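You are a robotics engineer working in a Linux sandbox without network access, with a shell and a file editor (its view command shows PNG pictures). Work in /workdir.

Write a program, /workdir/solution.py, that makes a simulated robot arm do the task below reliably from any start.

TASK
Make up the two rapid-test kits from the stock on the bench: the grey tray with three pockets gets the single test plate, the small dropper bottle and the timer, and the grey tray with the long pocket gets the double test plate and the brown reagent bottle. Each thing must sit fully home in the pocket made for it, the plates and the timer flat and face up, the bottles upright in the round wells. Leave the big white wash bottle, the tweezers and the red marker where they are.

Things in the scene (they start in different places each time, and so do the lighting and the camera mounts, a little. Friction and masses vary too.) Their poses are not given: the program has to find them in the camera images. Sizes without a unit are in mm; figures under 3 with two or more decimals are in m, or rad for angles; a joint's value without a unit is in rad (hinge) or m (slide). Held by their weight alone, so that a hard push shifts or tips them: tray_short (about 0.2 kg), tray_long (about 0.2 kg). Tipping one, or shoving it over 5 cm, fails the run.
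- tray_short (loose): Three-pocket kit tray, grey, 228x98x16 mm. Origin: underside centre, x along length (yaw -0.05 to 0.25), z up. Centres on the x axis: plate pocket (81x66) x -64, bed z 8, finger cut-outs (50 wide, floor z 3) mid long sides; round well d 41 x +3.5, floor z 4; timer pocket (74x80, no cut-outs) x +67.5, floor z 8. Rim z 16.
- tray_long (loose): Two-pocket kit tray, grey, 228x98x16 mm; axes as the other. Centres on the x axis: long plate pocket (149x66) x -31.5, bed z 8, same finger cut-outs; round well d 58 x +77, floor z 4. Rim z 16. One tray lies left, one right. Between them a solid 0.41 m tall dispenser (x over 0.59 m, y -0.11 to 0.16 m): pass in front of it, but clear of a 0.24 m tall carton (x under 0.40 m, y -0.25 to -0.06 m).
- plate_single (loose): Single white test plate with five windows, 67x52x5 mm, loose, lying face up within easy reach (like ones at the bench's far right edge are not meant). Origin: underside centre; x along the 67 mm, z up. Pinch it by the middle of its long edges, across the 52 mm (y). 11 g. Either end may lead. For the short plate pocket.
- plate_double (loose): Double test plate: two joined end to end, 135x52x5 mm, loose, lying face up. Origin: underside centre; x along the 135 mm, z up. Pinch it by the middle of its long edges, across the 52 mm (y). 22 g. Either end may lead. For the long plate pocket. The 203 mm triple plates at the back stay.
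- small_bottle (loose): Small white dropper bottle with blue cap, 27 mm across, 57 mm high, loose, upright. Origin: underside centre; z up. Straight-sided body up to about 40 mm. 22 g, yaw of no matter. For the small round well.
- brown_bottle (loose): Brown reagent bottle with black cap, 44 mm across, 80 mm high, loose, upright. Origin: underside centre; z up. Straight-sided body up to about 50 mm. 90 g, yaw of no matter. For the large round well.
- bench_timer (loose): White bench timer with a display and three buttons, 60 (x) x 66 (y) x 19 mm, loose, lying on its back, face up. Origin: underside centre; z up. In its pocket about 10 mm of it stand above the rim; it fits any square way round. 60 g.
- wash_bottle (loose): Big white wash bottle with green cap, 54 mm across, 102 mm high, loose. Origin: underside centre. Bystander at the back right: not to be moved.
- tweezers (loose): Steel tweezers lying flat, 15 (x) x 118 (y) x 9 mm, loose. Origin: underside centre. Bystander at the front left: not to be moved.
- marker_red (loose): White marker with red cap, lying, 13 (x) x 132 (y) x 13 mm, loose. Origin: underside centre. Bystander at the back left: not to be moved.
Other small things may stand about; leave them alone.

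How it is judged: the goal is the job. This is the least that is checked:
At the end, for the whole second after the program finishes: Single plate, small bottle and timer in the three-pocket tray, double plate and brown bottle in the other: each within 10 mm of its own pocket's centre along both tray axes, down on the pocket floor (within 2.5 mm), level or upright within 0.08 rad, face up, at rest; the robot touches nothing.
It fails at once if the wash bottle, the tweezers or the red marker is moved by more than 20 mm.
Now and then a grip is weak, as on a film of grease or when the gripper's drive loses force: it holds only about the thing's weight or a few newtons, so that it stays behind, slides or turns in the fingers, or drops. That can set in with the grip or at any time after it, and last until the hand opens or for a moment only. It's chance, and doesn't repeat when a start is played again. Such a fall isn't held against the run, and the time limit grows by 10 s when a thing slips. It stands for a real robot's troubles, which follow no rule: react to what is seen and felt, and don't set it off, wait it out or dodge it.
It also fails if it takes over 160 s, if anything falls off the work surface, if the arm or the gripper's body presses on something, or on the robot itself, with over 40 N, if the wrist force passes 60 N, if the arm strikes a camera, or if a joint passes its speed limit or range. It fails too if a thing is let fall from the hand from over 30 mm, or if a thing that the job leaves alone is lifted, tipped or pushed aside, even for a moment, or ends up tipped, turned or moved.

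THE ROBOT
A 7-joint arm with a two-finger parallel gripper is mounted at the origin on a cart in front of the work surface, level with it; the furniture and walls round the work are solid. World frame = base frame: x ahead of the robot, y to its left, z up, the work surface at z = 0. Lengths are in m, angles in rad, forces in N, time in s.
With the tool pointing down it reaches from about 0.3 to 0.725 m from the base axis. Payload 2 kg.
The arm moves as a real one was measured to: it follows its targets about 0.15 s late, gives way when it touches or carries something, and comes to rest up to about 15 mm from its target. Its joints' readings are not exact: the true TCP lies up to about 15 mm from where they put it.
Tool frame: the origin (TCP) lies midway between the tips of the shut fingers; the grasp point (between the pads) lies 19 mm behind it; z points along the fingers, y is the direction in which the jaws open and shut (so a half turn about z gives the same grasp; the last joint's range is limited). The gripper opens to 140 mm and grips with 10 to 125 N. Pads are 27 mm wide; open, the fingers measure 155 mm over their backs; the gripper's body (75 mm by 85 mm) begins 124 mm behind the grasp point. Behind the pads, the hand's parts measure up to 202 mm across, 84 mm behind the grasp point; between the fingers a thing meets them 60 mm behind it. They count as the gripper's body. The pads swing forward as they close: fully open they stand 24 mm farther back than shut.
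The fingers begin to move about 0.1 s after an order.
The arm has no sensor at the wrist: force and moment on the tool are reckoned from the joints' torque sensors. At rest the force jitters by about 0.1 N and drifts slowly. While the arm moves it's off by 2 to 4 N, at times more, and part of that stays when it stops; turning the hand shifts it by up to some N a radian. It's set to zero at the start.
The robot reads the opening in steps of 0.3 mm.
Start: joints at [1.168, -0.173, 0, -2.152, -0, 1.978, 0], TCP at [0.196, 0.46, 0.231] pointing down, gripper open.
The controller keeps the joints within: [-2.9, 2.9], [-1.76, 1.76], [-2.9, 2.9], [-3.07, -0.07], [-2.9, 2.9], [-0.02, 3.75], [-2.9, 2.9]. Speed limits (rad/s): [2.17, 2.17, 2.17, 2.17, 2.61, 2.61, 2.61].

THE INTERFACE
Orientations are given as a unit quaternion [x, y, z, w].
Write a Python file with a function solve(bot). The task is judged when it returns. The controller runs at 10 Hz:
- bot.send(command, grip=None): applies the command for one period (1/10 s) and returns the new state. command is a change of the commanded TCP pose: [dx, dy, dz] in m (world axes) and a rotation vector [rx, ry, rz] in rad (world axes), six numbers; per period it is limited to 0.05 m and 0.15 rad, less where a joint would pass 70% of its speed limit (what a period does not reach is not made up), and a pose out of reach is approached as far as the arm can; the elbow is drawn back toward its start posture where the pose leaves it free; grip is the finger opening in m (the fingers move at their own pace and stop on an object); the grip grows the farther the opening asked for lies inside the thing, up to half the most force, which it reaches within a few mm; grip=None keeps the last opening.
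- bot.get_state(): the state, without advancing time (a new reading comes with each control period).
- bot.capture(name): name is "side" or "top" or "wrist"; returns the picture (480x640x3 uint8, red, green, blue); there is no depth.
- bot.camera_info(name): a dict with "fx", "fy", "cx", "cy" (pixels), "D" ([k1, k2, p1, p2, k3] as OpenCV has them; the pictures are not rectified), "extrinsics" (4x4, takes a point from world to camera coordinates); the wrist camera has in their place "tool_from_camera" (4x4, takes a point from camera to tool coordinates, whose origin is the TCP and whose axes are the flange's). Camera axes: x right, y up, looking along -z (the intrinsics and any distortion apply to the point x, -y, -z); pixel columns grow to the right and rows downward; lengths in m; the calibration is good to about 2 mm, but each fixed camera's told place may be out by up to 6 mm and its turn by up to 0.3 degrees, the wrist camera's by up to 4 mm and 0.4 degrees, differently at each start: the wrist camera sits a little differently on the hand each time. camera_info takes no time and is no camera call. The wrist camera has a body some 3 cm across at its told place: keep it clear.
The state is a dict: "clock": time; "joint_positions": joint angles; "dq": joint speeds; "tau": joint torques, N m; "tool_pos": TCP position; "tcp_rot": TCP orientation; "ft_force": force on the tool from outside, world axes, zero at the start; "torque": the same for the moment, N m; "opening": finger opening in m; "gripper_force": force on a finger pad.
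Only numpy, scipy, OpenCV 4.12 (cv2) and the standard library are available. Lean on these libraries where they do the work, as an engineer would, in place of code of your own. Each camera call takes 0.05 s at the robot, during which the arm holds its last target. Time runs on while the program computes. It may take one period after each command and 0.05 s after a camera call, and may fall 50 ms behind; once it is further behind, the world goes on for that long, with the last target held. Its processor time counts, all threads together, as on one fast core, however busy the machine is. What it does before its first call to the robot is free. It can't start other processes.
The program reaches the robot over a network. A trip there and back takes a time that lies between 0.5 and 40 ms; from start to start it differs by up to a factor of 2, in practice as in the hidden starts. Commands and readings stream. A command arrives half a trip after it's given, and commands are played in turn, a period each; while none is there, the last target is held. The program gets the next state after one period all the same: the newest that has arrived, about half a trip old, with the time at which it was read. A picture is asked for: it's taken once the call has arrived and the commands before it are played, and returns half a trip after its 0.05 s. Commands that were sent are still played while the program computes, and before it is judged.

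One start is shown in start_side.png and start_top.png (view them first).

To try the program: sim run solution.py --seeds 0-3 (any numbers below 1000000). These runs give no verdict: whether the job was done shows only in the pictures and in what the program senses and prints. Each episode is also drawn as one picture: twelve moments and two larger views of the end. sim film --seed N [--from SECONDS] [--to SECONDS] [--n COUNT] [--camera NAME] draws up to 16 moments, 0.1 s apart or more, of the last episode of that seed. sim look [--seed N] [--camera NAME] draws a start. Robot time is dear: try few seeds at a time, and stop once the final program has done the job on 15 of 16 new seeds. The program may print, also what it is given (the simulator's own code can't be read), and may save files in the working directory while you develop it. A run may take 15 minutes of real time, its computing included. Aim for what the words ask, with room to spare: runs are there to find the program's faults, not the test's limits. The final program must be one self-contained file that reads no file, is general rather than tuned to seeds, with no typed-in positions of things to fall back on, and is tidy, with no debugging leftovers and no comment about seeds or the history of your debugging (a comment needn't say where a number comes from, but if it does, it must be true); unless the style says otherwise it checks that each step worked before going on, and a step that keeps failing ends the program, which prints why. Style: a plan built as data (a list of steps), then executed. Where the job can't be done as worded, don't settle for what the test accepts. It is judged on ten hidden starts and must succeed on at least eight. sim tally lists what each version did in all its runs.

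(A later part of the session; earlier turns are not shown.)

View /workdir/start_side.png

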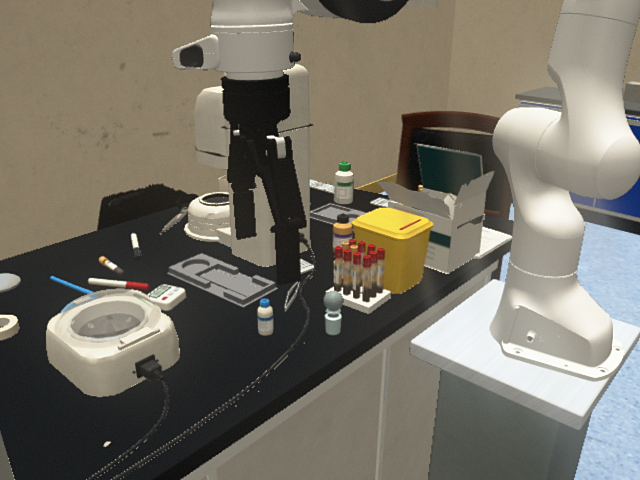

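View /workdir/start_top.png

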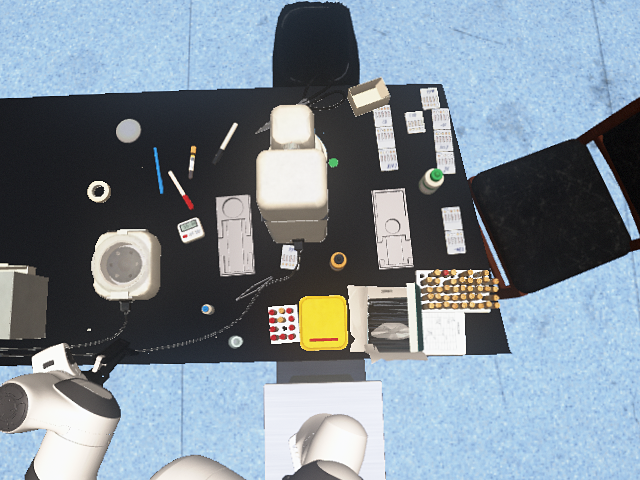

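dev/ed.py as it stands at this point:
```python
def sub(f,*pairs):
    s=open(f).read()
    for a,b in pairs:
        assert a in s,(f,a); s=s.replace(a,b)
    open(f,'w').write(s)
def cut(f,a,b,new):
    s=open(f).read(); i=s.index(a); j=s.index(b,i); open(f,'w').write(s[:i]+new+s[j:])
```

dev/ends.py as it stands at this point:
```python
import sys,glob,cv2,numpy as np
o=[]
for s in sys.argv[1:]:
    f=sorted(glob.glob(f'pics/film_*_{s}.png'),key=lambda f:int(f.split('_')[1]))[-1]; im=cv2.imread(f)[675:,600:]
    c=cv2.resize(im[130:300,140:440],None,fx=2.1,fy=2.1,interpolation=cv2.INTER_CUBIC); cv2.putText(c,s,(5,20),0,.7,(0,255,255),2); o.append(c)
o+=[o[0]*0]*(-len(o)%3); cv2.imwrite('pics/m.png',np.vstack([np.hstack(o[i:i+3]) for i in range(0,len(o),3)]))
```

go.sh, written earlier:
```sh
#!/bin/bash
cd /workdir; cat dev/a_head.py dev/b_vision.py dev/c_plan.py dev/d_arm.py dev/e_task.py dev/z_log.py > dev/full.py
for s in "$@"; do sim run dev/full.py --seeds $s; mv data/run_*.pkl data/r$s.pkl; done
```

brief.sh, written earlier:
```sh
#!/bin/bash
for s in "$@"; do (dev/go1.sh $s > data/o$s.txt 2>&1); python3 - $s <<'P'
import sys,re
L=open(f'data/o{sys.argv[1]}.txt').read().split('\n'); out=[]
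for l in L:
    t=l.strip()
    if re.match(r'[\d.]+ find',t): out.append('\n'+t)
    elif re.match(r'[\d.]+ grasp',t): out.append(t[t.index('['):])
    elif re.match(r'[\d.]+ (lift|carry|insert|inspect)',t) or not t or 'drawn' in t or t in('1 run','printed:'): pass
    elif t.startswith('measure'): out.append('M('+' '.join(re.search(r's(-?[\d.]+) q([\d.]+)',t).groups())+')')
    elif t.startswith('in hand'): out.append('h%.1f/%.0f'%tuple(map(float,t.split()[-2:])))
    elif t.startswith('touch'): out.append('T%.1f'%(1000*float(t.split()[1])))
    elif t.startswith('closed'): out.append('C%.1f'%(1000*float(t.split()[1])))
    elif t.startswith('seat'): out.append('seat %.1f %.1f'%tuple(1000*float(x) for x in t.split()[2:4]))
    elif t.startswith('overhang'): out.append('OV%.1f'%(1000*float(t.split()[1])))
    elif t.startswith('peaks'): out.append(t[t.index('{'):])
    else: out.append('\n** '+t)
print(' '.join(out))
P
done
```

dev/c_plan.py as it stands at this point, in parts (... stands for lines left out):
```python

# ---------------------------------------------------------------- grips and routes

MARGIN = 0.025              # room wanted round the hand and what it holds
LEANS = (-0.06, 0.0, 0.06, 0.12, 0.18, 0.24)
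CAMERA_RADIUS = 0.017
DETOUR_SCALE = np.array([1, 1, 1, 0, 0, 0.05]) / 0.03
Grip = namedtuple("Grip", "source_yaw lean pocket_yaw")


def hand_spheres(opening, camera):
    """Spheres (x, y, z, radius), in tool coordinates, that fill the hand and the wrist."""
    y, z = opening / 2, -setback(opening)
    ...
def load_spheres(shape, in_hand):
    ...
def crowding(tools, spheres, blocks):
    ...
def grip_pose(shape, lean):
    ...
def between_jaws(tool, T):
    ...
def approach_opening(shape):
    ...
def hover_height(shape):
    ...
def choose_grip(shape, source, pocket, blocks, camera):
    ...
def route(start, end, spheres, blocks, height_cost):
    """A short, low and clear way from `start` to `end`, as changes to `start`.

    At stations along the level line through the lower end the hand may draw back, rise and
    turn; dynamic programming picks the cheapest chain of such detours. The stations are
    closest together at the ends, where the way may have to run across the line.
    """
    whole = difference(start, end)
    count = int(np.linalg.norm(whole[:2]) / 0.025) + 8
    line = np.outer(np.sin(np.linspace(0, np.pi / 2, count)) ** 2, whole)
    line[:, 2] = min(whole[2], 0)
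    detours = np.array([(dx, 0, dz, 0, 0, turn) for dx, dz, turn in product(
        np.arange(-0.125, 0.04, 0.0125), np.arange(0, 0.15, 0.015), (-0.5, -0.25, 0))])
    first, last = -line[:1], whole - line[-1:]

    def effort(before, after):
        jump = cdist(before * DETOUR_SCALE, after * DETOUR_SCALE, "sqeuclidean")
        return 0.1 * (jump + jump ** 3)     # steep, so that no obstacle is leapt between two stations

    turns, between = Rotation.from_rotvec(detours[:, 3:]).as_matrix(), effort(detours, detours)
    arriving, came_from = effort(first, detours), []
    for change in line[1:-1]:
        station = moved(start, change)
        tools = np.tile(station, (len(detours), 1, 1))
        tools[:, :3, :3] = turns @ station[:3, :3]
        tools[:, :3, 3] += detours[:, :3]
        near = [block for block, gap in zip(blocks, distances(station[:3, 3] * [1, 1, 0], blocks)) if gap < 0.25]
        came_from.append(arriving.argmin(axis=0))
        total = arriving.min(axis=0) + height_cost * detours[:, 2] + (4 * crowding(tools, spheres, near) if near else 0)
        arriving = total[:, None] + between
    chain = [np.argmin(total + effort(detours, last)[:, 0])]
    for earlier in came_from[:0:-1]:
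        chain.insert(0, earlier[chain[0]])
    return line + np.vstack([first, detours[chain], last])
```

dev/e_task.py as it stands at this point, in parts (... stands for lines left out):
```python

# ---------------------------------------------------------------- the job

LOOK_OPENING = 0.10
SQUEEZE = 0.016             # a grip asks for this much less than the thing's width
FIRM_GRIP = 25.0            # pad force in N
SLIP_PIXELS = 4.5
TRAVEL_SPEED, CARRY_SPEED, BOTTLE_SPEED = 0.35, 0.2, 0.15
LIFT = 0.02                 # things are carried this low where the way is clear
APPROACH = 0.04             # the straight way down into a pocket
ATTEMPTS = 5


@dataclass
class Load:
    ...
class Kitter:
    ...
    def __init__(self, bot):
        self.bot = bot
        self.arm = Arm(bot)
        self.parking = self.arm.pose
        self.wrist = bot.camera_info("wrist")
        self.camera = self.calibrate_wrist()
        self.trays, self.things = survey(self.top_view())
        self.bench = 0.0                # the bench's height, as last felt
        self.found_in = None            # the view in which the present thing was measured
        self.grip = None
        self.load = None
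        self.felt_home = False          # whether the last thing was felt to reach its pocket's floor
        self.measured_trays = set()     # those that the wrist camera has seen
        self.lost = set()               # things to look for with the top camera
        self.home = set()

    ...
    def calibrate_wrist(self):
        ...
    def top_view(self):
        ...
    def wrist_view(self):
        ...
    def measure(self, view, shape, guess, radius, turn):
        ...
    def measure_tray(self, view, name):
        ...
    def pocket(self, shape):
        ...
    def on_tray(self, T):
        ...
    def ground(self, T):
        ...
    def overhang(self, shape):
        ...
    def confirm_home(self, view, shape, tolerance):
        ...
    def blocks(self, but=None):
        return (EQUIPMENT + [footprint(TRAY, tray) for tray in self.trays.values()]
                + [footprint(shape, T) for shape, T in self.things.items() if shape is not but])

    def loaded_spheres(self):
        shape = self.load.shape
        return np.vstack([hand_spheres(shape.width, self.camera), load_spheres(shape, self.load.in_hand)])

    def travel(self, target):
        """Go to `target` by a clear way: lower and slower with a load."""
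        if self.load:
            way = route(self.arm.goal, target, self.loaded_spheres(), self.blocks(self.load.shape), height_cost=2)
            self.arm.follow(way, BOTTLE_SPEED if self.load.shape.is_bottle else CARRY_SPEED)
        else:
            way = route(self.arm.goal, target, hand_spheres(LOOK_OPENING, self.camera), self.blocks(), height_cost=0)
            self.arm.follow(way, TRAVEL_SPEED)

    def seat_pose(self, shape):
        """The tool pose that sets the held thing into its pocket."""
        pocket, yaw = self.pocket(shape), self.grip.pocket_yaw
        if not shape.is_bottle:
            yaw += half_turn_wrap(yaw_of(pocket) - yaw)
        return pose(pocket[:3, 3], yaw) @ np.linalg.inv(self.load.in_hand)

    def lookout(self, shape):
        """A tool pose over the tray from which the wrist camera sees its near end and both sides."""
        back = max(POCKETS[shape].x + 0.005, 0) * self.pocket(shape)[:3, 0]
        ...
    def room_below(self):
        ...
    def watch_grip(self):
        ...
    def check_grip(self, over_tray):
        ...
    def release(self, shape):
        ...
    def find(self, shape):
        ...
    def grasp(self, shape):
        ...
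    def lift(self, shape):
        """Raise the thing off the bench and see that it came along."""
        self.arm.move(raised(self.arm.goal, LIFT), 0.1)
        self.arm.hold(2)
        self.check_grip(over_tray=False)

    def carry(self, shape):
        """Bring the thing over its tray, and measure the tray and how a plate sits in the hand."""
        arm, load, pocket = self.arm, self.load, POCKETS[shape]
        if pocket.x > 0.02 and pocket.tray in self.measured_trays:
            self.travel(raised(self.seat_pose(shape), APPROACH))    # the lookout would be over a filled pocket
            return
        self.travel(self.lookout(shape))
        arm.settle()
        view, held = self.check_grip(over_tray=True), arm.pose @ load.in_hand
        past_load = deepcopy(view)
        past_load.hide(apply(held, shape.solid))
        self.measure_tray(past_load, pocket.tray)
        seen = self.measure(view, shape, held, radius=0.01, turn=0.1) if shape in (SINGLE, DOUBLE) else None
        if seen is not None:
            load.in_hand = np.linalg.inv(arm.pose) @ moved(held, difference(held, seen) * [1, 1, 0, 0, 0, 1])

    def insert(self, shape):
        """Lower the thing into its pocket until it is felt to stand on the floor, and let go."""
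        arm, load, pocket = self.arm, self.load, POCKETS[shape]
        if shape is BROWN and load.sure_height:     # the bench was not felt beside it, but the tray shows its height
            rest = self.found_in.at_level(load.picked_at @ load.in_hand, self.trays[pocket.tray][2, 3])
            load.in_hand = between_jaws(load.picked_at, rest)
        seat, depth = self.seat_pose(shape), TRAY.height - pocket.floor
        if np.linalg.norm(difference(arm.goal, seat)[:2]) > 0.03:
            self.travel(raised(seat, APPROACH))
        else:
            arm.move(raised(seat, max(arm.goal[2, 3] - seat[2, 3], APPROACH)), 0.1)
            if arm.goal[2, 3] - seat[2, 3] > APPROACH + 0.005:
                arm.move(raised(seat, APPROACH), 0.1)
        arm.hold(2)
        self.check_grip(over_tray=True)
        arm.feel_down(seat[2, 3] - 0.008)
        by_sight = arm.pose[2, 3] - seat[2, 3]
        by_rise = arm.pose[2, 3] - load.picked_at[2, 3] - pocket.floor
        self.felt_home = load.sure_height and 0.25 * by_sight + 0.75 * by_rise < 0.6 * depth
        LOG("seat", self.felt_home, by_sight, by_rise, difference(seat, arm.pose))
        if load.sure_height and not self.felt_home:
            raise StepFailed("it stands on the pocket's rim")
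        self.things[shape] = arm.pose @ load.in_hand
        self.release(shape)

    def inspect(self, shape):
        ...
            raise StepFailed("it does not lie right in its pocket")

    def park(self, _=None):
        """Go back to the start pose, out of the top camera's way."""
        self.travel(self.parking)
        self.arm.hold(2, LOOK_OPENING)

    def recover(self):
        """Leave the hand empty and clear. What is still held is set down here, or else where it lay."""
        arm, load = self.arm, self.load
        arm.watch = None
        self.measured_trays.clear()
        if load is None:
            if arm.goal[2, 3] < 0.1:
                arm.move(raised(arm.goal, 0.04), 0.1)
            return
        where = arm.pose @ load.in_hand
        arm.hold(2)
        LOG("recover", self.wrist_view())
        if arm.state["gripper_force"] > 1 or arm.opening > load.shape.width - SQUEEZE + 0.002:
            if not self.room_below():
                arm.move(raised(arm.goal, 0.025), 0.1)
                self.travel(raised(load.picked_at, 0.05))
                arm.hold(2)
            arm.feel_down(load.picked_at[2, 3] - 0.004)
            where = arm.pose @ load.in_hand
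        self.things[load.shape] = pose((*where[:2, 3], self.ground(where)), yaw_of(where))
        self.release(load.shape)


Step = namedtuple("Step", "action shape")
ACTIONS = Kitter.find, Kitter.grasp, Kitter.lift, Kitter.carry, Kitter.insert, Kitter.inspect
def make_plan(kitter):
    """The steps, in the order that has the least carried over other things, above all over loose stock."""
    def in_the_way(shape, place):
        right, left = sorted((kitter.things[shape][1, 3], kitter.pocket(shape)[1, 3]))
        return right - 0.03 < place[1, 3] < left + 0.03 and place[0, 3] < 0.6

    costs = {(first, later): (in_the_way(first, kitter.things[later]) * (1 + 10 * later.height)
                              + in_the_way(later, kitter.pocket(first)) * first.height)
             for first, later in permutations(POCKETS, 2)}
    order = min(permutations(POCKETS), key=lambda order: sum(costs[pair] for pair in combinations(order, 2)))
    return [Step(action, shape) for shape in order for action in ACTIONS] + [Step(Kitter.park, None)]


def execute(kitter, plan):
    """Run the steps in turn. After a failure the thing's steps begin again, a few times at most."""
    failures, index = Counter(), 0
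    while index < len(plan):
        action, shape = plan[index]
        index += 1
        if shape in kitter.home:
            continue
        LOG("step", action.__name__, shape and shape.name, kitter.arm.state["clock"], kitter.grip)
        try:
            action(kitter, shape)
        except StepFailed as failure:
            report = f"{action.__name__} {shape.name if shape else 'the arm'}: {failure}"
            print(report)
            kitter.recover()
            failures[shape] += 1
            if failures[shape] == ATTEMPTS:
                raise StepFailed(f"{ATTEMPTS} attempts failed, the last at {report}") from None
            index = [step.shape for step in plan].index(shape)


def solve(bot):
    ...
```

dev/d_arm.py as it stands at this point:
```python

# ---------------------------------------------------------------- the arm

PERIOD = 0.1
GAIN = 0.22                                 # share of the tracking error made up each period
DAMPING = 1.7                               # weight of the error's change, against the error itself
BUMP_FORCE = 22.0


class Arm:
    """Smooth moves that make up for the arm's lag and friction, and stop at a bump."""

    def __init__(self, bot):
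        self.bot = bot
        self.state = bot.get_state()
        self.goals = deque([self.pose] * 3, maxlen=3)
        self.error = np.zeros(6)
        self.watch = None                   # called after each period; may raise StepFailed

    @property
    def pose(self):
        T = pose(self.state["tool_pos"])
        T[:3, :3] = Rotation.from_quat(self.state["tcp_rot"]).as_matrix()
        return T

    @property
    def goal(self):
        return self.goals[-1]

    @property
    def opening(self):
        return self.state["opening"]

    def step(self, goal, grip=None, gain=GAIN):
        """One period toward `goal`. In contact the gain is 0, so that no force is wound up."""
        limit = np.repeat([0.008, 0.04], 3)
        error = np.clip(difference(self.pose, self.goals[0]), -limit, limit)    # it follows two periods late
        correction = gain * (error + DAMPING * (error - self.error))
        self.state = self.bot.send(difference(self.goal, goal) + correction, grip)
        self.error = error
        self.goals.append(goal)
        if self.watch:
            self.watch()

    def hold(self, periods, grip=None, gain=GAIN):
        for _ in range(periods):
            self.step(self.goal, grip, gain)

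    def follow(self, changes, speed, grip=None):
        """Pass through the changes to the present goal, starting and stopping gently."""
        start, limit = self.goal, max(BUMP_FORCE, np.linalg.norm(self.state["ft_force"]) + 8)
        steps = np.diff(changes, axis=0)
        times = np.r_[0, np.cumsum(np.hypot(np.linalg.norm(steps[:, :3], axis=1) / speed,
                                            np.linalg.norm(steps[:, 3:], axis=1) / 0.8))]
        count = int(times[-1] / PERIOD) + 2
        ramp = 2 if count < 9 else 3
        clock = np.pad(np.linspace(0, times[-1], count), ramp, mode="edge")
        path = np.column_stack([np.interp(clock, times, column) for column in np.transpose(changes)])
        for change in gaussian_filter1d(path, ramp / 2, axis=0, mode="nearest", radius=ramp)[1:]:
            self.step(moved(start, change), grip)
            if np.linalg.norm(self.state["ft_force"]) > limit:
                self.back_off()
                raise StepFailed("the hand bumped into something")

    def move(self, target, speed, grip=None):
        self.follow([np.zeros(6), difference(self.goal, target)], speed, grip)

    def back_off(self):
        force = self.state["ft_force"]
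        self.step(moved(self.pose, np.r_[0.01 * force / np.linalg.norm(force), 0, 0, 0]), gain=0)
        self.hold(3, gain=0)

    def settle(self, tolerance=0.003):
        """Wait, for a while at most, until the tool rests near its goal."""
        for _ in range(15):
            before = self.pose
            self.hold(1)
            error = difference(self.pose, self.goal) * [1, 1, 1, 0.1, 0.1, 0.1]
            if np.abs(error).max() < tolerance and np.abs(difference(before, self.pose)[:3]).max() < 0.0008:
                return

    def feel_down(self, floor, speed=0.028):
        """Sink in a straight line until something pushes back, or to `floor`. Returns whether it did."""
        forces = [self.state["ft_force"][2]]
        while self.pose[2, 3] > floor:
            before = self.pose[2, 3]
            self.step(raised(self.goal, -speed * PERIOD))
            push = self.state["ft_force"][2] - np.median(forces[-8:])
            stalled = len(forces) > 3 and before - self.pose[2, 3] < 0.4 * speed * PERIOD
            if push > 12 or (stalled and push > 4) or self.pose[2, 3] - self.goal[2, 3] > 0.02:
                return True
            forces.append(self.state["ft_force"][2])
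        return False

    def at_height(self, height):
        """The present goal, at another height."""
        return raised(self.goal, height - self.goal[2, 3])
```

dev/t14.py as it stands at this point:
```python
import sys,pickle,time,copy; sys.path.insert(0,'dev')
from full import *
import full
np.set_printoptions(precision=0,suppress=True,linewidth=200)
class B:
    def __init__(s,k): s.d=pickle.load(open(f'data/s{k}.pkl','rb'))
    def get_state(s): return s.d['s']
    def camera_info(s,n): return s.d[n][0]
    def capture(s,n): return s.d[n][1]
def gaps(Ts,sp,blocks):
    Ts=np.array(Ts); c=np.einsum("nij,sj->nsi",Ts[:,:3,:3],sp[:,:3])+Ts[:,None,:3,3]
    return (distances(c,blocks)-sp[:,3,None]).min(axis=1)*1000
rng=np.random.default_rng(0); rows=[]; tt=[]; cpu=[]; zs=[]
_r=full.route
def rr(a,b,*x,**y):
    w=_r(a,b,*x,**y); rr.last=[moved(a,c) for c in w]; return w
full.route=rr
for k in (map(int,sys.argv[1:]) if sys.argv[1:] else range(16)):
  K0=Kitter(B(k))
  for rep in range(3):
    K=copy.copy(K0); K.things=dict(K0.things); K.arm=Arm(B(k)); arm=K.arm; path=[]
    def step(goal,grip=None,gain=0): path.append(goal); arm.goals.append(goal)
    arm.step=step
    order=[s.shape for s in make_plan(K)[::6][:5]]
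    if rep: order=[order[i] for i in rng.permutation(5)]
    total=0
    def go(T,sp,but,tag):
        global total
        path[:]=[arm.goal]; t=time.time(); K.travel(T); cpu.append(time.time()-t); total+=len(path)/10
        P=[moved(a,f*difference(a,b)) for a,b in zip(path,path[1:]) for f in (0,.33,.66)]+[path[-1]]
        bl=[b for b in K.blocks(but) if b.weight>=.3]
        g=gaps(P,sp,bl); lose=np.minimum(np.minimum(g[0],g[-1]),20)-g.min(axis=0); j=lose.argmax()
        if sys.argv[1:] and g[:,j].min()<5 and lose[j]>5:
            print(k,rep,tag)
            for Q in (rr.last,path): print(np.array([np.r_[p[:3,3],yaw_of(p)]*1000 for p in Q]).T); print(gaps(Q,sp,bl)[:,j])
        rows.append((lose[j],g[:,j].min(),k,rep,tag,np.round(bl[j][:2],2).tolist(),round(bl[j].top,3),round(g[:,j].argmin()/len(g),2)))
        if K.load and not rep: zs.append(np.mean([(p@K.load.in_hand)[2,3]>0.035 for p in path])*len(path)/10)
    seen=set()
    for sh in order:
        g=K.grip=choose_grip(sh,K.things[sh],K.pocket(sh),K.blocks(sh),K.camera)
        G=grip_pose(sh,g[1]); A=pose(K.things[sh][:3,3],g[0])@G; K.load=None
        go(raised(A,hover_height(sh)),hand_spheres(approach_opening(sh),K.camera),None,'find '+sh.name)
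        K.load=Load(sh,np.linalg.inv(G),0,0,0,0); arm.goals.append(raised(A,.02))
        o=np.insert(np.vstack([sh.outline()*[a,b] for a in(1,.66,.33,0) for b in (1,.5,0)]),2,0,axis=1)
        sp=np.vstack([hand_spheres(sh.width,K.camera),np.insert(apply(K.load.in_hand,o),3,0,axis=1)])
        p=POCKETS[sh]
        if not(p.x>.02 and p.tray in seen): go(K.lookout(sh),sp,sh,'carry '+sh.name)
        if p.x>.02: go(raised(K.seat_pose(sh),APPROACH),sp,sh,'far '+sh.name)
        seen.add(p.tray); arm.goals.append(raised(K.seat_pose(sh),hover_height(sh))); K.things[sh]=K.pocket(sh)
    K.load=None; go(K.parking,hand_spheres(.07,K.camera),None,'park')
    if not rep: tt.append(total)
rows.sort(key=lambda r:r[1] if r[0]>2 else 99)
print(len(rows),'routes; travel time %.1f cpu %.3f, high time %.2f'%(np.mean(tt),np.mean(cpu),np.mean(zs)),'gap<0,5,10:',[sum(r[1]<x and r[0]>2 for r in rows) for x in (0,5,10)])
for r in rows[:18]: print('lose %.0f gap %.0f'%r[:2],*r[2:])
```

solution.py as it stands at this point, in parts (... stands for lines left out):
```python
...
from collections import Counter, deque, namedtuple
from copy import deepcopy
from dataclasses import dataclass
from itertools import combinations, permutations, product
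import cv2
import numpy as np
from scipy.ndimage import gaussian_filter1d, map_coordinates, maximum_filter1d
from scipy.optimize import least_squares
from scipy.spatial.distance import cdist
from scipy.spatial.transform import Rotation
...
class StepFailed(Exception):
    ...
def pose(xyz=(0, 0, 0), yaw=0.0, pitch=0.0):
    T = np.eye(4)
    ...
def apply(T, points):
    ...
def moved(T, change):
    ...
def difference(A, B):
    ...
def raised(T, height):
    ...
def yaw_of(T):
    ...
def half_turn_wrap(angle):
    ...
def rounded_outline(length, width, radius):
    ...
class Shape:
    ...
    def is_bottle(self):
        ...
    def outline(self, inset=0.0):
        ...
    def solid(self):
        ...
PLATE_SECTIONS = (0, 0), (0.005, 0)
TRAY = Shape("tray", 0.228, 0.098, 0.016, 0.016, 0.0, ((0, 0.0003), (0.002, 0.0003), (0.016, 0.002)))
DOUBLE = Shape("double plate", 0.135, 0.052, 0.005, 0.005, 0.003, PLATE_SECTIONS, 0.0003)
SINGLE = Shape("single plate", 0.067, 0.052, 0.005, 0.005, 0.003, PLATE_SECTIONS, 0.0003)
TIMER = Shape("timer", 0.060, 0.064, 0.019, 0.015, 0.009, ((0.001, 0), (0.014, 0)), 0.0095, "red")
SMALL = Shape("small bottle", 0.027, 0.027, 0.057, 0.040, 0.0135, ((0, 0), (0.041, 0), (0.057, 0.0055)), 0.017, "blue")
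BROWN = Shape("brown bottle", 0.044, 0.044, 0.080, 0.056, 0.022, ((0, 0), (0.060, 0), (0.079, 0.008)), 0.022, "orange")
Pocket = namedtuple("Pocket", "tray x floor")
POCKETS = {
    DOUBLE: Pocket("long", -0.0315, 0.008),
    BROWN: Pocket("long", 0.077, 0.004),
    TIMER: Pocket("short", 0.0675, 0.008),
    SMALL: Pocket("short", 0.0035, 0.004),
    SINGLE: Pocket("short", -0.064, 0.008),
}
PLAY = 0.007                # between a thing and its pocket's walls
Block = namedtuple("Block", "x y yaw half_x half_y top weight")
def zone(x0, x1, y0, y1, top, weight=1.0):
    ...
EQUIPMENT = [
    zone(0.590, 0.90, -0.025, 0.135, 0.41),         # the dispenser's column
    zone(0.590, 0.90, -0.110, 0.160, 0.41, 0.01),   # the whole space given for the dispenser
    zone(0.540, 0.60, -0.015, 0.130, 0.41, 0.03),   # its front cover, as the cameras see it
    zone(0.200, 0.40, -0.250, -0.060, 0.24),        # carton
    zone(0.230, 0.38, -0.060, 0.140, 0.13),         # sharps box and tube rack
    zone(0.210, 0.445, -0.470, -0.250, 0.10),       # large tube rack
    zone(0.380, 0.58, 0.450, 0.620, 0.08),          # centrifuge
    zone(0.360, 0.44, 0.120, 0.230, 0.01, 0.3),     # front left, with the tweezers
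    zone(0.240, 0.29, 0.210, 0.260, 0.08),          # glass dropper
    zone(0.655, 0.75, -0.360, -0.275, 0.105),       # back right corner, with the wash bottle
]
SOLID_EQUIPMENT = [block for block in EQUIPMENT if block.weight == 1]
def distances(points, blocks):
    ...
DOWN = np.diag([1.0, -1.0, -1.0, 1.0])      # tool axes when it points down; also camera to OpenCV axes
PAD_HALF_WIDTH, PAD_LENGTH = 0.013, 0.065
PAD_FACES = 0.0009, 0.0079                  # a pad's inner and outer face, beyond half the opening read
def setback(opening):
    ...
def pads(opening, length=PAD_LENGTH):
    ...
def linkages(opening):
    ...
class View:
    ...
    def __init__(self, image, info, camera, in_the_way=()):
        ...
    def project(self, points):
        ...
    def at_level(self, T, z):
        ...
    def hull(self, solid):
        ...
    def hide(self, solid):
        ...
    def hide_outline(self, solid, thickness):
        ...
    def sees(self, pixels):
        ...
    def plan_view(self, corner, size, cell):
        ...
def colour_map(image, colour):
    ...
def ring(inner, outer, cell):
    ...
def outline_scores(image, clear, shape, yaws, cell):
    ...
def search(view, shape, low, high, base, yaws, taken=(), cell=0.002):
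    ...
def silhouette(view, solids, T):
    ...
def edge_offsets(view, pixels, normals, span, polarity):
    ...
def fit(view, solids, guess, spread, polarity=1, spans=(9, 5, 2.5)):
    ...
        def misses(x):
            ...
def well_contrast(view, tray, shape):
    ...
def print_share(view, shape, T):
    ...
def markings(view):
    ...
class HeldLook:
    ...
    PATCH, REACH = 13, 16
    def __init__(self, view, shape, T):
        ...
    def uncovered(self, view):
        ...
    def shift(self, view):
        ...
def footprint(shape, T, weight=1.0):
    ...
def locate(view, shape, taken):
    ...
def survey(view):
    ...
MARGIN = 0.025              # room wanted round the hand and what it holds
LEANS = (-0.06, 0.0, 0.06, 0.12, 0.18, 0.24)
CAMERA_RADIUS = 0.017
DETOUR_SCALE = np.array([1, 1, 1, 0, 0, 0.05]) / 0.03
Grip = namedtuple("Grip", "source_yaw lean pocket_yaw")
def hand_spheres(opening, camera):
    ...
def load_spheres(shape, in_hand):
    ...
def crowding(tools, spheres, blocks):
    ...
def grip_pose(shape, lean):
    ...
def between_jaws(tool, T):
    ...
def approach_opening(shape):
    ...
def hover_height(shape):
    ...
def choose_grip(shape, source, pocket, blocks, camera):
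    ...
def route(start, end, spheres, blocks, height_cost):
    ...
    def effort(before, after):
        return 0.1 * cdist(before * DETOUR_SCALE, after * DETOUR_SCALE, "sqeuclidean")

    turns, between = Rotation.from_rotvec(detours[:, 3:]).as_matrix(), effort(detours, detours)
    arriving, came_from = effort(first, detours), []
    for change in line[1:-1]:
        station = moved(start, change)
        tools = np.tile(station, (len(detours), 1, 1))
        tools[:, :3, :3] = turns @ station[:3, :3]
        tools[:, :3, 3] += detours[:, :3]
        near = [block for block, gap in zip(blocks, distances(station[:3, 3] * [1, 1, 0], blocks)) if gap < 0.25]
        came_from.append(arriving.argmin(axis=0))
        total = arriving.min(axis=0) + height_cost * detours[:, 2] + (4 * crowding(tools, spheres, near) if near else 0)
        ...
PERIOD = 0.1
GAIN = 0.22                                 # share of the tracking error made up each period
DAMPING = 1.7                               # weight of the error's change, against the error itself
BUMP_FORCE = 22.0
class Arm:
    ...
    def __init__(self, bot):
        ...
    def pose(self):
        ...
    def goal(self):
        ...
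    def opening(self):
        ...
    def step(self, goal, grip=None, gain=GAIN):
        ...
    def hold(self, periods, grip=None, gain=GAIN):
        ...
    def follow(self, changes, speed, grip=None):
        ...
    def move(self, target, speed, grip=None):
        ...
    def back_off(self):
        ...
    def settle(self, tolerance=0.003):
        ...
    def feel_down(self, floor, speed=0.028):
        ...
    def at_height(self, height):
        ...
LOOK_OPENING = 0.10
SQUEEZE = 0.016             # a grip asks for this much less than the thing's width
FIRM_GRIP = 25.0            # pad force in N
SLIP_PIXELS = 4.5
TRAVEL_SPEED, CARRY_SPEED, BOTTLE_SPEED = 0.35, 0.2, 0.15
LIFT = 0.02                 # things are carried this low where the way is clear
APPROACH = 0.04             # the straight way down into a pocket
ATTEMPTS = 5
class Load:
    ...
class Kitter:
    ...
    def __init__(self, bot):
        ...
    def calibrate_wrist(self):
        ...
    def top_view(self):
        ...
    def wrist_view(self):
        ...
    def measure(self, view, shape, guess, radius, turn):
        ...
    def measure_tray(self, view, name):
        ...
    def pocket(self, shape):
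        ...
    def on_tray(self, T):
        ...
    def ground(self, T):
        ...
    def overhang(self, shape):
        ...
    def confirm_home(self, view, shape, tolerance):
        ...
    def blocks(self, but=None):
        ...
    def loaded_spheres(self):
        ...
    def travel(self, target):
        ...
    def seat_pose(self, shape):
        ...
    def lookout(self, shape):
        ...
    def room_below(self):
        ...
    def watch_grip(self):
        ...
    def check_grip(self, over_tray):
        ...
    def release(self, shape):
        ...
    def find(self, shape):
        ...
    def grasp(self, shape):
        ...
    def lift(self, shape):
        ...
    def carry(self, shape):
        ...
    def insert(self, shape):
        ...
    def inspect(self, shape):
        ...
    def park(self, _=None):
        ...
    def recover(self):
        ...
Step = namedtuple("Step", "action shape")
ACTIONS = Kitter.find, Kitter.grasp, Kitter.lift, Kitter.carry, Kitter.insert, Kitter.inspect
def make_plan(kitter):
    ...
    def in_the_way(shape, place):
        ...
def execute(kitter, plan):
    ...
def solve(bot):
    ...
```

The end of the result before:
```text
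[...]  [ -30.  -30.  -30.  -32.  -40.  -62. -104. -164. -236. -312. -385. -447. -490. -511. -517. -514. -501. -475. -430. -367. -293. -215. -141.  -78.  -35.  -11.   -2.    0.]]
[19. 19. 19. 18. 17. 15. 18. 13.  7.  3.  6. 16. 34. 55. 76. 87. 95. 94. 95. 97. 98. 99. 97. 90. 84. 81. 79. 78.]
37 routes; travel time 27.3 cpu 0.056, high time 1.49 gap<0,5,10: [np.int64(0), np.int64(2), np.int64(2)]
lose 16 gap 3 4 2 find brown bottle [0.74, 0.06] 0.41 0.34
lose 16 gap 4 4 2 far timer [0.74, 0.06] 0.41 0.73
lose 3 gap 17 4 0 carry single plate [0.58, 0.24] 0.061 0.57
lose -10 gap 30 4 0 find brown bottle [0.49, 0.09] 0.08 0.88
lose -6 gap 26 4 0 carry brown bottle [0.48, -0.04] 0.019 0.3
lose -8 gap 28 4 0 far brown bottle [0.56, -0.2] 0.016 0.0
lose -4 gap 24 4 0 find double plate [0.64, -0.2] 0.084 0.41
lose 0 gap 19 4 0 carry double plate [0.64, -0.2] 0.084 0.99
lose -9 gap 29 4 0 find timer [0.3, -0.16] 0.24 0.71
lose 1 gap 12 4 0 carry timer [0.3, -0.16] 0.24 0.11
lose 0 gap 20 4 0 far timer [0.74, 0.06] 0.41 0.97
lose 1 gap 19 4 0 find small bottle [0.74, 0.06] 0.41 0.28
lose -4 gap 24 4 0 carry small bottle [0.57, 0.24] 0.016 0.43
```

```bash
cd /workdir; sed -i 's/np.array(\[1, 1, 1, 0, 0, 0.05\]) \/ 0.03/np.array([1, 1, 1, 0, 0, 0.15]) \/ 0.03/' dev/c_plan.py; dev/go.sh; cp dev/full.py /tmp/fa.py; sed 's/(-0.5, -0.25, 0))/(-0.5, -0.375, -0.25, -0.125, 0))/' dev/full.py > /tmp/fb.py;  sed 's/(-0.5, -0.25, 0))/(-0.48, -0.32, -0.16, 0))/' dev/full.py > /tmp/fc.py; nproc; for v in a b c; do mkdir -p /tmp/$v; cp /tmp/f$v.py /tmp/$v/full.py; sed "s#'dev'#'/tmp/$v'#" dev/t14.py > /tmp/$v/t.py; (python3 /tmp/$v/t.py > /tmp/$v/o.txt &) ; done; sleep 5; while pgrep -f '/t.py' >/dev/null; do sleep 3; done; head -12 /tmp/[abc]/o.txt
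```

```text
4
==> /tmp/a/o.txt <==
574 routes; travel time 29.3 cpu 0.069, high time 1.82 gap<0,5,10: [np.int64(0), np.int64(10), np.int64(15)]
lose 18 gap 2 10 0 far timer [0.58, 0.23] 0.061 0.88
lose 18 gap 2 10 1 far timer [0.58, 0.23] 0.061 0.88
lose 18 gap 2 10 2 far timer [0.58, 0.23] 0.061 0.88
lose 18 gap 2 4 1 far timer [0.58, 0.24] 0.061 0.88
lose 18 gap 2 4 2 far timer [0.58, 0.24] 0.061 0.88
lose 15 gap 3 6 1 find double plate [0.74, 0.06] 0.41 0.25
lose 17 gap 3 15 2 find brown bottle [0.57, 0.24] 0.061 0.26
lose 13 gap 4 4 1 find double plate [0.74, 0.06] 0.41 0.25
lose 13 gap 4 4 2 find double plate [0.74, 0.06] 0.41 0.25
lose 15 gap 5 15 1 find single plate [0.57, 0.24] 0.061 0.35
lose 14 gap 6 11 2 far timer [0.55, 0.23] 0.061 0.86

==> /tmp/b/o.txt <==
574 routes; travel time 30.0 cpu 0.122, high time 1.84 gap<0,5,10: [np.int64(0), np.int64(7), np.int64(15)]
lose 18 gap 2 10 0 far timer [0.58, 0.23] 0.061 0.89
lose 18 gap 2 10 1 far timer [0.58, 0.23] 0.061 0.89
lose 18 gap 2 10 2 far timer [0.58, 0.23] 0.061 0.89
lose 15 gap 3 6 1 find double plate [0.74, 0.06] 0.41 0.25
lose 16 gap 3 4 1 far timer [0.74, 0.06] 0.41 0.7
lose 16 gap 3 4 2 far timer [0.74, 0.06] 0.41 0.7
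lose 15 gap 5 2 2 find double plate [0.57, 0.23] 0.061 0.2
lose 14 gap 6 11 2 far timer [0.55, 0.23] 0.061 0.88
lose 10 gap 7 4 1 find double plate [0.74, 0.06] 0.41 0.24
lose 10 gap 7 4 2 find double plate [0.74, 0.06] 0.41 0.24
lose 13 gap 7 15 1 find single plate [0.57, 0.24] 0.061 0.36

==> /tmp/c/o.txt <==
574 routes; travel time 29.8 cpu 0.097, high time 1.84 gap<0,5,10: [np.int64(3), np.int64(6), np.int64(15)]
lose 18 gap -2 10 0 far timer [0.74, 0.06] 0.41 0.7
lose 18 gap -2 10 1 far timer [0.74, 0.06] 0.41 0.7
lose 18 gap -2 10 2 far timer [0.74, 0.06] 0.41 0.7
lose 15 gap 3 6 1 find double plate [0.74, 0.06] 0.41 0.25
lose 16 gap 3 4 1 far timer [0.74, 0.06] 0.41 0.71
lose 16 gap 3 4 2 far timer [0.74, 0.06] 0.41 0.71
lose 14 gap 6 11 2 far timer [0.55, 0.23] 0.061 0.87
lose 13 gap 7 3 0 find single plate [0.74, 0.06] 0.41 0.31
lose 13 gap 7 3 1 find single plate [0.74, 0.06] 0.41 0.31
lose 13 gap 7 3 2 find single plate [0.74, 0.06] 0.41 0.31
lose 12 gap 8 15 1 find single plate [0.57, 0.24] 0.061 0.36
```

```bash
cd /workdir/dev; python3 - <<'E'
from ed import *
cut('e_task.py','    def travel(self, target):','    def seat_pose','''    def travel(self, target):
        """Go to `target` by a clear way: lower and slower with a load, and slower still close to things."""
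        start, shape = self.arm.goal, self.load and self.load.shape
        if shape:
            spheres, speed = self.loaded_spheres(), BOTTLE_SPEED if shape.is_bottle else CARRY_SPEED
        else:
            spheres, speed = hand_spheres(LOOK_OPENING, self.camera), TRAVEL_SPEED
        way = route(start, target, spheres, self.blocks(shape), height_cost=2 if shape else 0)
        tall = [block for block in self.blocks(shape) if block.top > 0.04]
        midway = [moved(start, change) for change in (way[:-1] + way[1:]) / 2]
        nearness = crowding(midway, spheres + [0, 0, 0, MARGIN], tall).clip(0, 1)
        self.arm.follow(way, speed + nearness * (CREEP_SPEED - speed))

''')
sub('e_task.py',("TRAVEL_SPEED, CARRY_SPEED, BOTTLE_SPEED = 0.35, 0.2, 0.15","TRAVEL_SPEED, CARRY_SPEED, BOTTLE_SPEED, CREEP_SPEED = 0.35, 0.2, 0.15, 0.11"))
sub('d_arm.py',('''starting and stopping gently."""''','''at one speed or one for each leg, gently."""'''))
E
cd ..; dev/go.sh; cp dev/full.py /tmp/a/full.py; sed 's/(-0.5, -0.25, 0))/(-0.5, -0.375, -0.25, -0.125, 0))/' dev/full.py > /tmp/b/full.py;  sed 's/(4 \* crowding(tools/(8 * crowding(tools/' dev/full.py > /tmp/c/full.py; for v in a b c; do (python3 /tmp/$v/t.py > /tmp/$v/o.txt &) ; done; sleep 5; while pgrep -f '/t.py' >/dev/null; do sleep 3; done; head -12 /tmp/[abc]/o.txt
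```

```text
==> /tmp/a/o.txt <==
574 routes; travel time 35.9 cpu 0.065, high time 2.26 gap<0,5,10: [np.int64(0), np.int64(6), np.int64(8)]
lose 17 gap 3 10 0 far timer [0.58, 0.23] 0.061 0.89
lose 17 gap 3 10 1 far timer [0.58, 0.23] 0.061 0.89
lose 17 gap 3 10 2 far timer [0.58, 0.23] 0.061 0.89
lose 17 gap 3 4 1 far timer [0.58, 0.24] 0.061 0.9
lose 17 gap 3 4 2 far timer [0.58, 0.24] 0.061 0.9
lose 15 gap 5 15 2 find brown bottle [0.57, 0.24] 0.061 0.3
lose 13 gap 7 15 1 find single plate [0.57, 0.24] 0.061 0.42
lose 13 gap 7 11 2 far timer [0.55, 0.23] 0.061 0.88
lose 9 gap 11 6 2 park [0.57, 0.23] 0.061 0.22
lose 9 gap 11 3 0 find single plate [0.74, 0.06] 0.41 0.36
lose 9 gap 11 3 1 find single plate [0.74, 0.06] 0.41 0.36

==> /tmp/b/o.txt <==
574 routes; travel time 36.4 cpu 0.118, high time 2.24 gap<0,5,10: [np.int64(0), np.int64(3), np.int64(11)]
lose 17 gap 3 10 0 far timer [0.58, 0.23] 0.061 0.89
lose 17 gap 3 10 1 far timer [0.58, 0.23] 0.061 0.89
lose 17 gap 3 10 2 far timer [0.58, 0.23] 0.061 0.89
lose 15 gap 5 4 1 far timer [0.74, 0.06] 0.41 0.69
lose 15 gap 5 4 2 far timer [0.74, 0.06] 0.41 0.69
lose 13 gap 7 2 2 find double plate [0.57, 0.23] 0.061 0.22
lose 13 gap 7 11 2 far timer [0.55, 0.23] 0.061 0.89
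lose 12 gap 8 0 1 find small bottle [0.36, 0.31] 0.057 0.76
lose 10 gap 10 3 0 find single plate [0.74, 0.06] 0.41 0.35
lose 10 gap 10 3 1 find single plate [0.74, 0.06] 0.41 0.35
lose 10 gap 10 3 2 find single plate [0.74, 0.06] 0.41 0.35

==> /tmp/c/o.txt <==
574 routes; travel time 36.6 cpu 0.065, high time 2.38 gap<0,5,10: [np.int64(0), np.int64(7), np.int64(8)]
lose 17 gap 3 4 1 far timer [0.58, 0.24] 0.061 0.9
lose 17 gap 3 4 2 far timer [0.58, 0.24] 0.061 0.9
lose 17 gap 3 10 0 far timer [0.58, 0.23] 0.061 0.9
lose 17 gap 3 10 1 far timer [0.58, 0.23] 0.061 0.9
lose 17 gap 3 10 2 far timer [0.58, 0.23] 0.061 0.9
lose 17 gap 3 11 2 far timer [0.55, 0.23] 0.061 0.89
lose 15 gap 5 15 2 find brown bottle [0.57, 0.24] 0.061 0.3
lose 12 gap 8 15 1 find single plate [0.57, 0.24] 0.061 0.41
lose 10 gap 10 6 2 park [0.57, 0.23] 0.061 0.25
lose 10 gap 10 7 2 find brown bottle [0.56, -0.2] 0.061 0.17
lose 9 gap 11 0 0 park [0.58, 0.23] 0.061 0.27
```

```bash
cd /workdir/dev; python3 - <<'E'
from ed import *
cut('e_task.py','    def travel(self, target):','    def seat_pose','''    def travel(self, target):
        """Go to `target` by a clear way: lower and slower with a load, and slower still close to things."""
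        start, shape = self.arm.goal, self.load and self.load.shape
        if shape:
            opening, spheres = None, self.loaded_spheres()
            speed = BOTTLE_SPEED if shape.is_bottle else CARRY_SPEED
        else:
            opening = min(self.arm.opening, LOOK_OPENING)
            spheres, speed = hand_spheres(opening, self.camera), TRAVEL_SPEED
        way = route(start, target, spheres, self.blocks(shape), height_cost=2 if shape else 0)
        tall = [block for block in self.blocks(shape) if block.top > 0.04]
        midway = [moved(start, change) for change in (way[:-1] + way[1:]) / 2]
        nearness = crowding(midway, spheres + [0, 0, 0, MARGIN], tall).clip(0, 1)
        self.arm.follow(way, speed + nearness * (CREEP_SPEED - speed), opening)

''')
sub('c_plan.py',("/ 0.025) + 8","/ 0.03) + 14"))
sub('e_task.py',
('''        """Raise the thing off the bench and see that it came along."""
        self.arm.move(raised(self.arm.goal, LIFT), 0.1)
        self.arm.hold(2)
        self.check_grip(over_tray=False)
''','''        """Raise the thing, see that it came along, and measure how a plate sits in the hand."""
        arm, load = self.arm, self.load
        arm.move(raised(arm.goal, LIFT), 0.1)
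        arm.hold(2)
        view, held = self.check_grip(over_tray=False), arm.pose @ load.in_hand
        seen = self.measure(view, shape, held, radius=0.005, turn=0.06) if shape in (SINGLE, DOUBLE) else None
        if seen is not None:
            change = difference(held, view.at_level(seen, held[2, 3])) * [1, 1, 0, 0, 0, 1]
            load.in_hand = np.linalg.inv(arm.pose) @ moved(held, change)
'''),
("Bring the thing over its tray, and measure the tray and how a plate sits in the hand.","Bring the thing over its tray, and measure the tray."),
)
cut('e_task.py',"        view, held = self.check_grip(over_tray=True), arm.pose","    def insert",'''        view = self.check_grip(over_tray=True)
        view.hide(apply(arm.pose @ load.in_hand, shape.solid))
        self.measure_tray(view, pocket.tray)

''')
s=open('t14.py').read()
s=s.replace("go(raised(A,hover_height(sh)),hand_spheres(approach_opening(sh),K.camera)","go(raised(A,hover_height(sh)),hand_spheres(min(arm.opening,.1),K.camera)").replace("K.things[sh]=K.pocket(sh)","K.things[sh]=K.pocket(sh); arm.state=dict(arm.state,opening=approach_opening(sh))").replace("hand_spheres(.07,","hand_spheres(arm.opening,")
open('t14.py','w').write(s)
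E
cd ..; dev/go.sh;  for v in a b c; do sed "s#'dev'#'/tmp/$v'#" dev/t14.py > /tmp/$v/t.py; done; cp dev/full.py /tmp/a/full.py; sed 's/(jump + jump \*\* 3)/(jump + 3 * jump ** 3)/' dev/full.py > /tmp/b/full.py;  sed 's/(4 \* crowding(tools/(8 * crowding(tools/' dev/full.py > /tmp/c/full.py; for v in a b c; do (python3 /tmp/$v/t.py > /tmp/$v/o.txt &) ; done; sleep 5; while pgrep -f '/t.py' >/dev/null; do sleep 3; done; head -12 /tmp/[abc]/o.txt
```

```text
==> /tmp/a/o.txt <==
574 routes; travel time 36.6 cpu 0.077, high time 2.33 gap<0,5,10: [np.int64(0), np.int64(0), np.int64(6)]
lose 13 gap 7 4 1 far timer [0.58, 0.24] 0.061 0.91
lose 13 gap 7 4 2 far timer [0.58, 0.24] 0.061 0.91
lose 12 gap 8 11 2 far timer [0.55, 0.23] 0.061 0.89
lose 12 gap 8 10 0 far timer [0.58, 0.23] 0.061 0.9
lose 12 gap 8 10 1 far timer [0.58, 0.23] 0.061 0.9
lose 12 gap 8 10 2 far timer [0.58, 0.23] 0.061 0.9
lose 4 gap 10 4 1 find double plate [0.74, 0.06] 0.41 0.17
lose 4 gap 10 4 2 find double plate [0.74, 0.06] 0.41 0.17
lose 3 gap 11 6 1 find double plate [0.74, 0.06] 0.41 0.16
lose 8 gap 12 3 0 find single plate [0.74, 0.06] 0.41 0.36
lose 8 gap 12 3 1 find single plate [0.74, 0.06] 0.41 0.36

==> /tmp/b/o.txt <==
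574 routes; travel time 36.5 cpu 0.076, high time 2.32 gap<0,5,10: [np.int64(0), np.int64(0), np.int64(9)]
lose 2 gap 5 0 2 find double plate [0.74, 0.06] 0.41 0.14
lose 11 gap 5 10 0 far timer [0.74, 0.06] 0.41 0.66
lose 11 gap 5 10 1 far timer [0.74, 0.06] 0.41 0.66
lose 11 gap 5 10 2 far timer [0.74, 0.06] 0.41 0.66
lose 14 gap 5 4 1 far timer [0.74, 0.06] 0.41 0.66
lose 14 gap 5 4 2 far timer [0.74, 0.06] 0.41 0.66
lose 8 gap 6 4 1 find double plate [0.74, 0.06] 0.41 0.2
lose 8 gap 6 4 2 find double plate [0.74, 0.06] 0.41 0.2
lose 5 gap 10 6 1 find double plate [0.74, 0.06] 0.41 0.36
lose 4 gap 10 6 0 find small bottle [0.74, 0.06] 0.41 0.29
lose 9 gap 11 3 0 find single plate [0.74, 0.06] 0.41 0.37

==> /tmp/c/o.txt <==
574 routes; travel time 37.2 cpu 0.078, high time 2.46 gap<0,5,10: [np.int64(0), np.int64(6), np.int64(6)]
lose 17 gap 3 10 0 far timer [0.58, 0.23] 0.061 0.9
lose 17 gap 3 10 1 far timer [0.58, 0.23] 0.061 0.9
lose 17 gap 3 10 2 far timer [0.58, 0.23] 0.061 0.9
lose 17 gap 3 11 2 far timer [0.55, 0.23] 0.061 0.89
lose 17 gap 3 4 1 far timer [0.58, 0.24] 0.061 0.9
lose 17 gap 3 4 2 far timer [0.58, 0.24] 0.061 0.9
lose 4 gap 10 4 1 find double plate [0.74, 0.06] 0.41 0.18
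lose 4 gap 10 4 2 find double plate [0.74, 0.06] 0.41 0.18
lose 3 gap 11 6 1 find double plate [0.74, 0.06] 0.41 0.16
lose 2 gap 12 6 0 find small bottle [0.74, 0.06] 0.41 0.3
lose 5 gap 15 5 0 carry single plate [0.55, -0.21] 0.061 0.92
```

```bash
cd /workdir/dev; python3 - <<'E'
from ed import *
sub('e_task.py',
('''        self.bench = 0.0  ''','''        self.surveyed = dict(self.trays)    # as the top camera places them
        self.bench = 0.0  '''),
('''    def recover(self):''','''    def review(self, _=None):
        """See from above that both bottles still stand in their wells."""
        view = self.top_view()
        for shape in (SMALL, BROWN):
            pocket = POCKETS[shape]
            well = apply(self.surveyed[pocket.tray], (pocket.x, 0, pocket.floor))
            _, score = search(view, shape, well[:2] - 0.02, well[:2] + 0.02, well[2], [0.0])
            LOG("review", shape.name, float(score), _[:3, 3] - well)
            if score < 0.4:
                raise StepFailed(f"the {shape.name} is no longer seen standing in its well")

    def recover(self):'''),
('''    return [Step(action, shape) for shape in order for action in ACTIONS] + [Step(Kitter.park, None)]
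''','''    return ([Step(action, shape) for shape in order for action in ACTIONS]
            + [Step(Kitter.park, None), Step(Kitter.review, None)])
'''),
("{shape.name if shape else 'the arm'}: {failure}","{shape.name if shape else 'at the end'}: {failure}"),
)
sub('e_task.py',("        self.surveyed = dict(self.trays)    # as the top camera places them\n","        self.surveyed = {**self.trays}  # the trays as the top camera places them\n"))
E
cd ..; dev/brief.sh 304 312 315; python3 - <<'E'
import glob
print(sorted(glob.glob('/workdir/pics/film_7*')))
E
python3 dev/ends.py 304 312 315
```

View /workdir/pics/m.png

```text

** seed 304: ran (91.15 s, 5.38 s of it while the program computed) {'wrist_N': 13.19, 'joint_speed': 0.4} 
0.0 find single plate M(0.92 0.95) [-0.0, 0.12, 0.14] T-0.7 C47.9 h0.0/64 h0.0/62 M(0.57 0.89) h0.0/62 M(0.40 0.97) h0.0/62 seat 1.2 1.0 M(0.61 0.92) OV2.3 
** single plate: in its pocket, 2 mm off centre 
17.1 find small bottle M(1.00 0.86) [0.0, 0.12, 0.15] T-6.6 C23.2 h0.0/62 h0.0/62 h0.0/62 M(0.47 0.91) h0.0/62 seat 1.1 0.6 M(1.00 0.94) OV0.7 
** small bottle: in its pocket, 1 mm off centre 
32.9 find timer M(0.88 1.00) [0.13, -0.06, 0.14] T0.5 C59.2 h0.0/63 h0.0/63 h0.0/63 seat 1.2 0.4 M(0.81 0.90) OV2.1 
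** timer: in its pocket, 2 mm off centre 
51.3 find brown bottle M(0.60 0.94) [0.6, 0.12, 0.0] C40.8 h0.0/62 h0.0/62 h0.0/62 M(0.52 0.97) h0.0/62 seat -0.1 -0.1 M(0.63 0.96) OV1.7 
** brown bottle: in its pocket, 2 mm off centre 
70.1 find double plate M(0.83 0.99) [0.39, -0.06, -0.04] T0.4 C47.6 h0.0/64 h0.0/64 M(0.53 1.00) h0.0/64 M(0.41 0.98) h0.0/64 seat 2.6 -1.3 M(0.75 0.90) OV1.3 
** double plate: in its pocket, 1 mm off centre 
** 89.7 review None 
** review small bottle 1.0 [ 0.5 -1.5  0. ] 
** review brown bottle 0.7145 [ 2. -2.  0.] 
** Both kits are made up.

** seed 312: ran (99.68 s, 5.23 s of it while the program computed) {'wrist_N': 18.25, 'joint_speed': 0.45} 
0.0 find single plate M(0.85 0.89) [-0.0, 0.12, -0.05] T-0.4 C47.9 h0.0/62 
** lift single plate: the grip has gone weak 
** recover 
12.8 find single plate M(0.85 0.84) [0.02, 0.12, -0.05] T-0.5 C47.6 h0.0/63 h0.0/63 M(0.55 0.98) h0.0/63 M(0.38 0.99) h0.0/63 seat 0.6 0.3 M(0.52 0.90) OV1.4 
** single plate: in its pocket, 1 mm off centre 
24.7 find timer M(0.88 1.00) [0.21, -0.06, -0.04] T0.5 C59.2 h0.0/63 h0.0/63 h0.0/63 seat 0.9 0.0 M(0.78 0.91) OV1.7 
** timer: in its pocket, 2 mm off centre 
42.9 find small bottle M(1.00 0.97) [0.0, 0.18, 0.0] T-10.2 C22.9 h0.0/63 h0.0/63 h0.0/63 M(0.51 0.87) h0.0/63 seat 1.8 0.7 M(1.00 0.82) OV1.5 
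** small bottle: in its pocket, 2 mm off centre 
60.1 find brown bottle M(0.70 0.92) [0.0, 0.12, -0.15] C40.6 h0.0/62 h0.0/62 h0.0/62 M(0.45 0.90) h0.0/62 seat -0.1 -0.1 M(0.71 0.90) OV1.8 
** brown bottle: in its pocket, 2 mm off centre 
78.7 find double plate M(0.89 0.99) [0.17, 0.12, 0.13] T-0.0 C47.6 h0.0/65 h0.0/64 M(0.54 1.00) h0.0/64 M(0.47 0.96) h0.0/64 seat 2.1 -0.7 M(0.70 1.00) OV1.9 
** double plate: in its pocket, 2 mm off centre 
** 98.2 review None 
** review small bottle 1.0 [0.5 0.5 0. ] 
** review brown bottle 0.7984 [ 0. -2.  0.] 
** Both kits are made up.

** seed 315: ran (91.79 s, 5.47 s of it while the program computed) {'wrist_N': 20.23, 'joint_speed': 0.59} 
0.0 find single plate M(0.84 0.93) [0.15, 0.12, 0.17] T-1.2 C47.6 h0.0/63 h0.0/62 M(0.54 0.95) h0.0/62 M(0.40 0.99) h0.0/62 seat 0.5 0.5 M(0.46 0.97) OV2.5 
** single plate: in its pocket, 3 mm off centre 
17.7 find timer M(0.88 1.00) [0.3, -0.06, 0.18] T0.7 C59.2 h0.0/63 h0.0/63 h0.0/63 seat 0.4 0.2 M(0.68 0.89) OV0.6 
** timer: in its pocket, 1 mm off centre 
35.2 find brown bottle M(0.54 0.85) [0.0, 0.18, -0.15] C40.6 h0.0/62 h0.0/62 h0.0/62 M(0.46 0.89) h0.0/62 seat 2.0 2.0 M(0.60 0.95) OV2.4 
** brown bottle: in its pocket, 2 mm off centre 
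54.0 find double plate M(0.89 0.99) [0.1, 0.12, 0.17] T-0.7 C47.6 h0.0/65 h0.0/64 M(0.54 1.00) h0.0/64 M(0.49 0.95) h0.0/64 seat 1.7 -0.8 M(0.48 0.89) OV2.0 
** double plate: in its pocket, 2 mm off centre 
69.6 find small bottle M(1.00 1.00) [0.0, 0.18, 0.15] T0.3 C23.2 h0.0/63 h0.0/63 h0.0/63 M(0.50 0.83) h0.0/63 seat 1.1 -1.6 M(1.00 0.68) OV1.8 
** small bottle: in its pocket, 2 mm off centre 
** 90.3 review None 
** review small bottle 1.0 [0.5 0.5 0. ] 
** review brown bottle 0.6691 [ 0. -4.  0.] 
** Both kits are made up.
['/workdir/pics/film_70_311.png', '/workdir/pics/film_70_312.png', '/workdir/pics/film_70_313.png', '/workdir/pics/film_70_314.png', '/workdir/pics/film_70_315.png', '/workdir/pics/film_71_315.png', '/workdir/pics/film_72_304.png', '/workdir/pics/film_73_312.png', '/workdir/pics/film_74_315.png']
```

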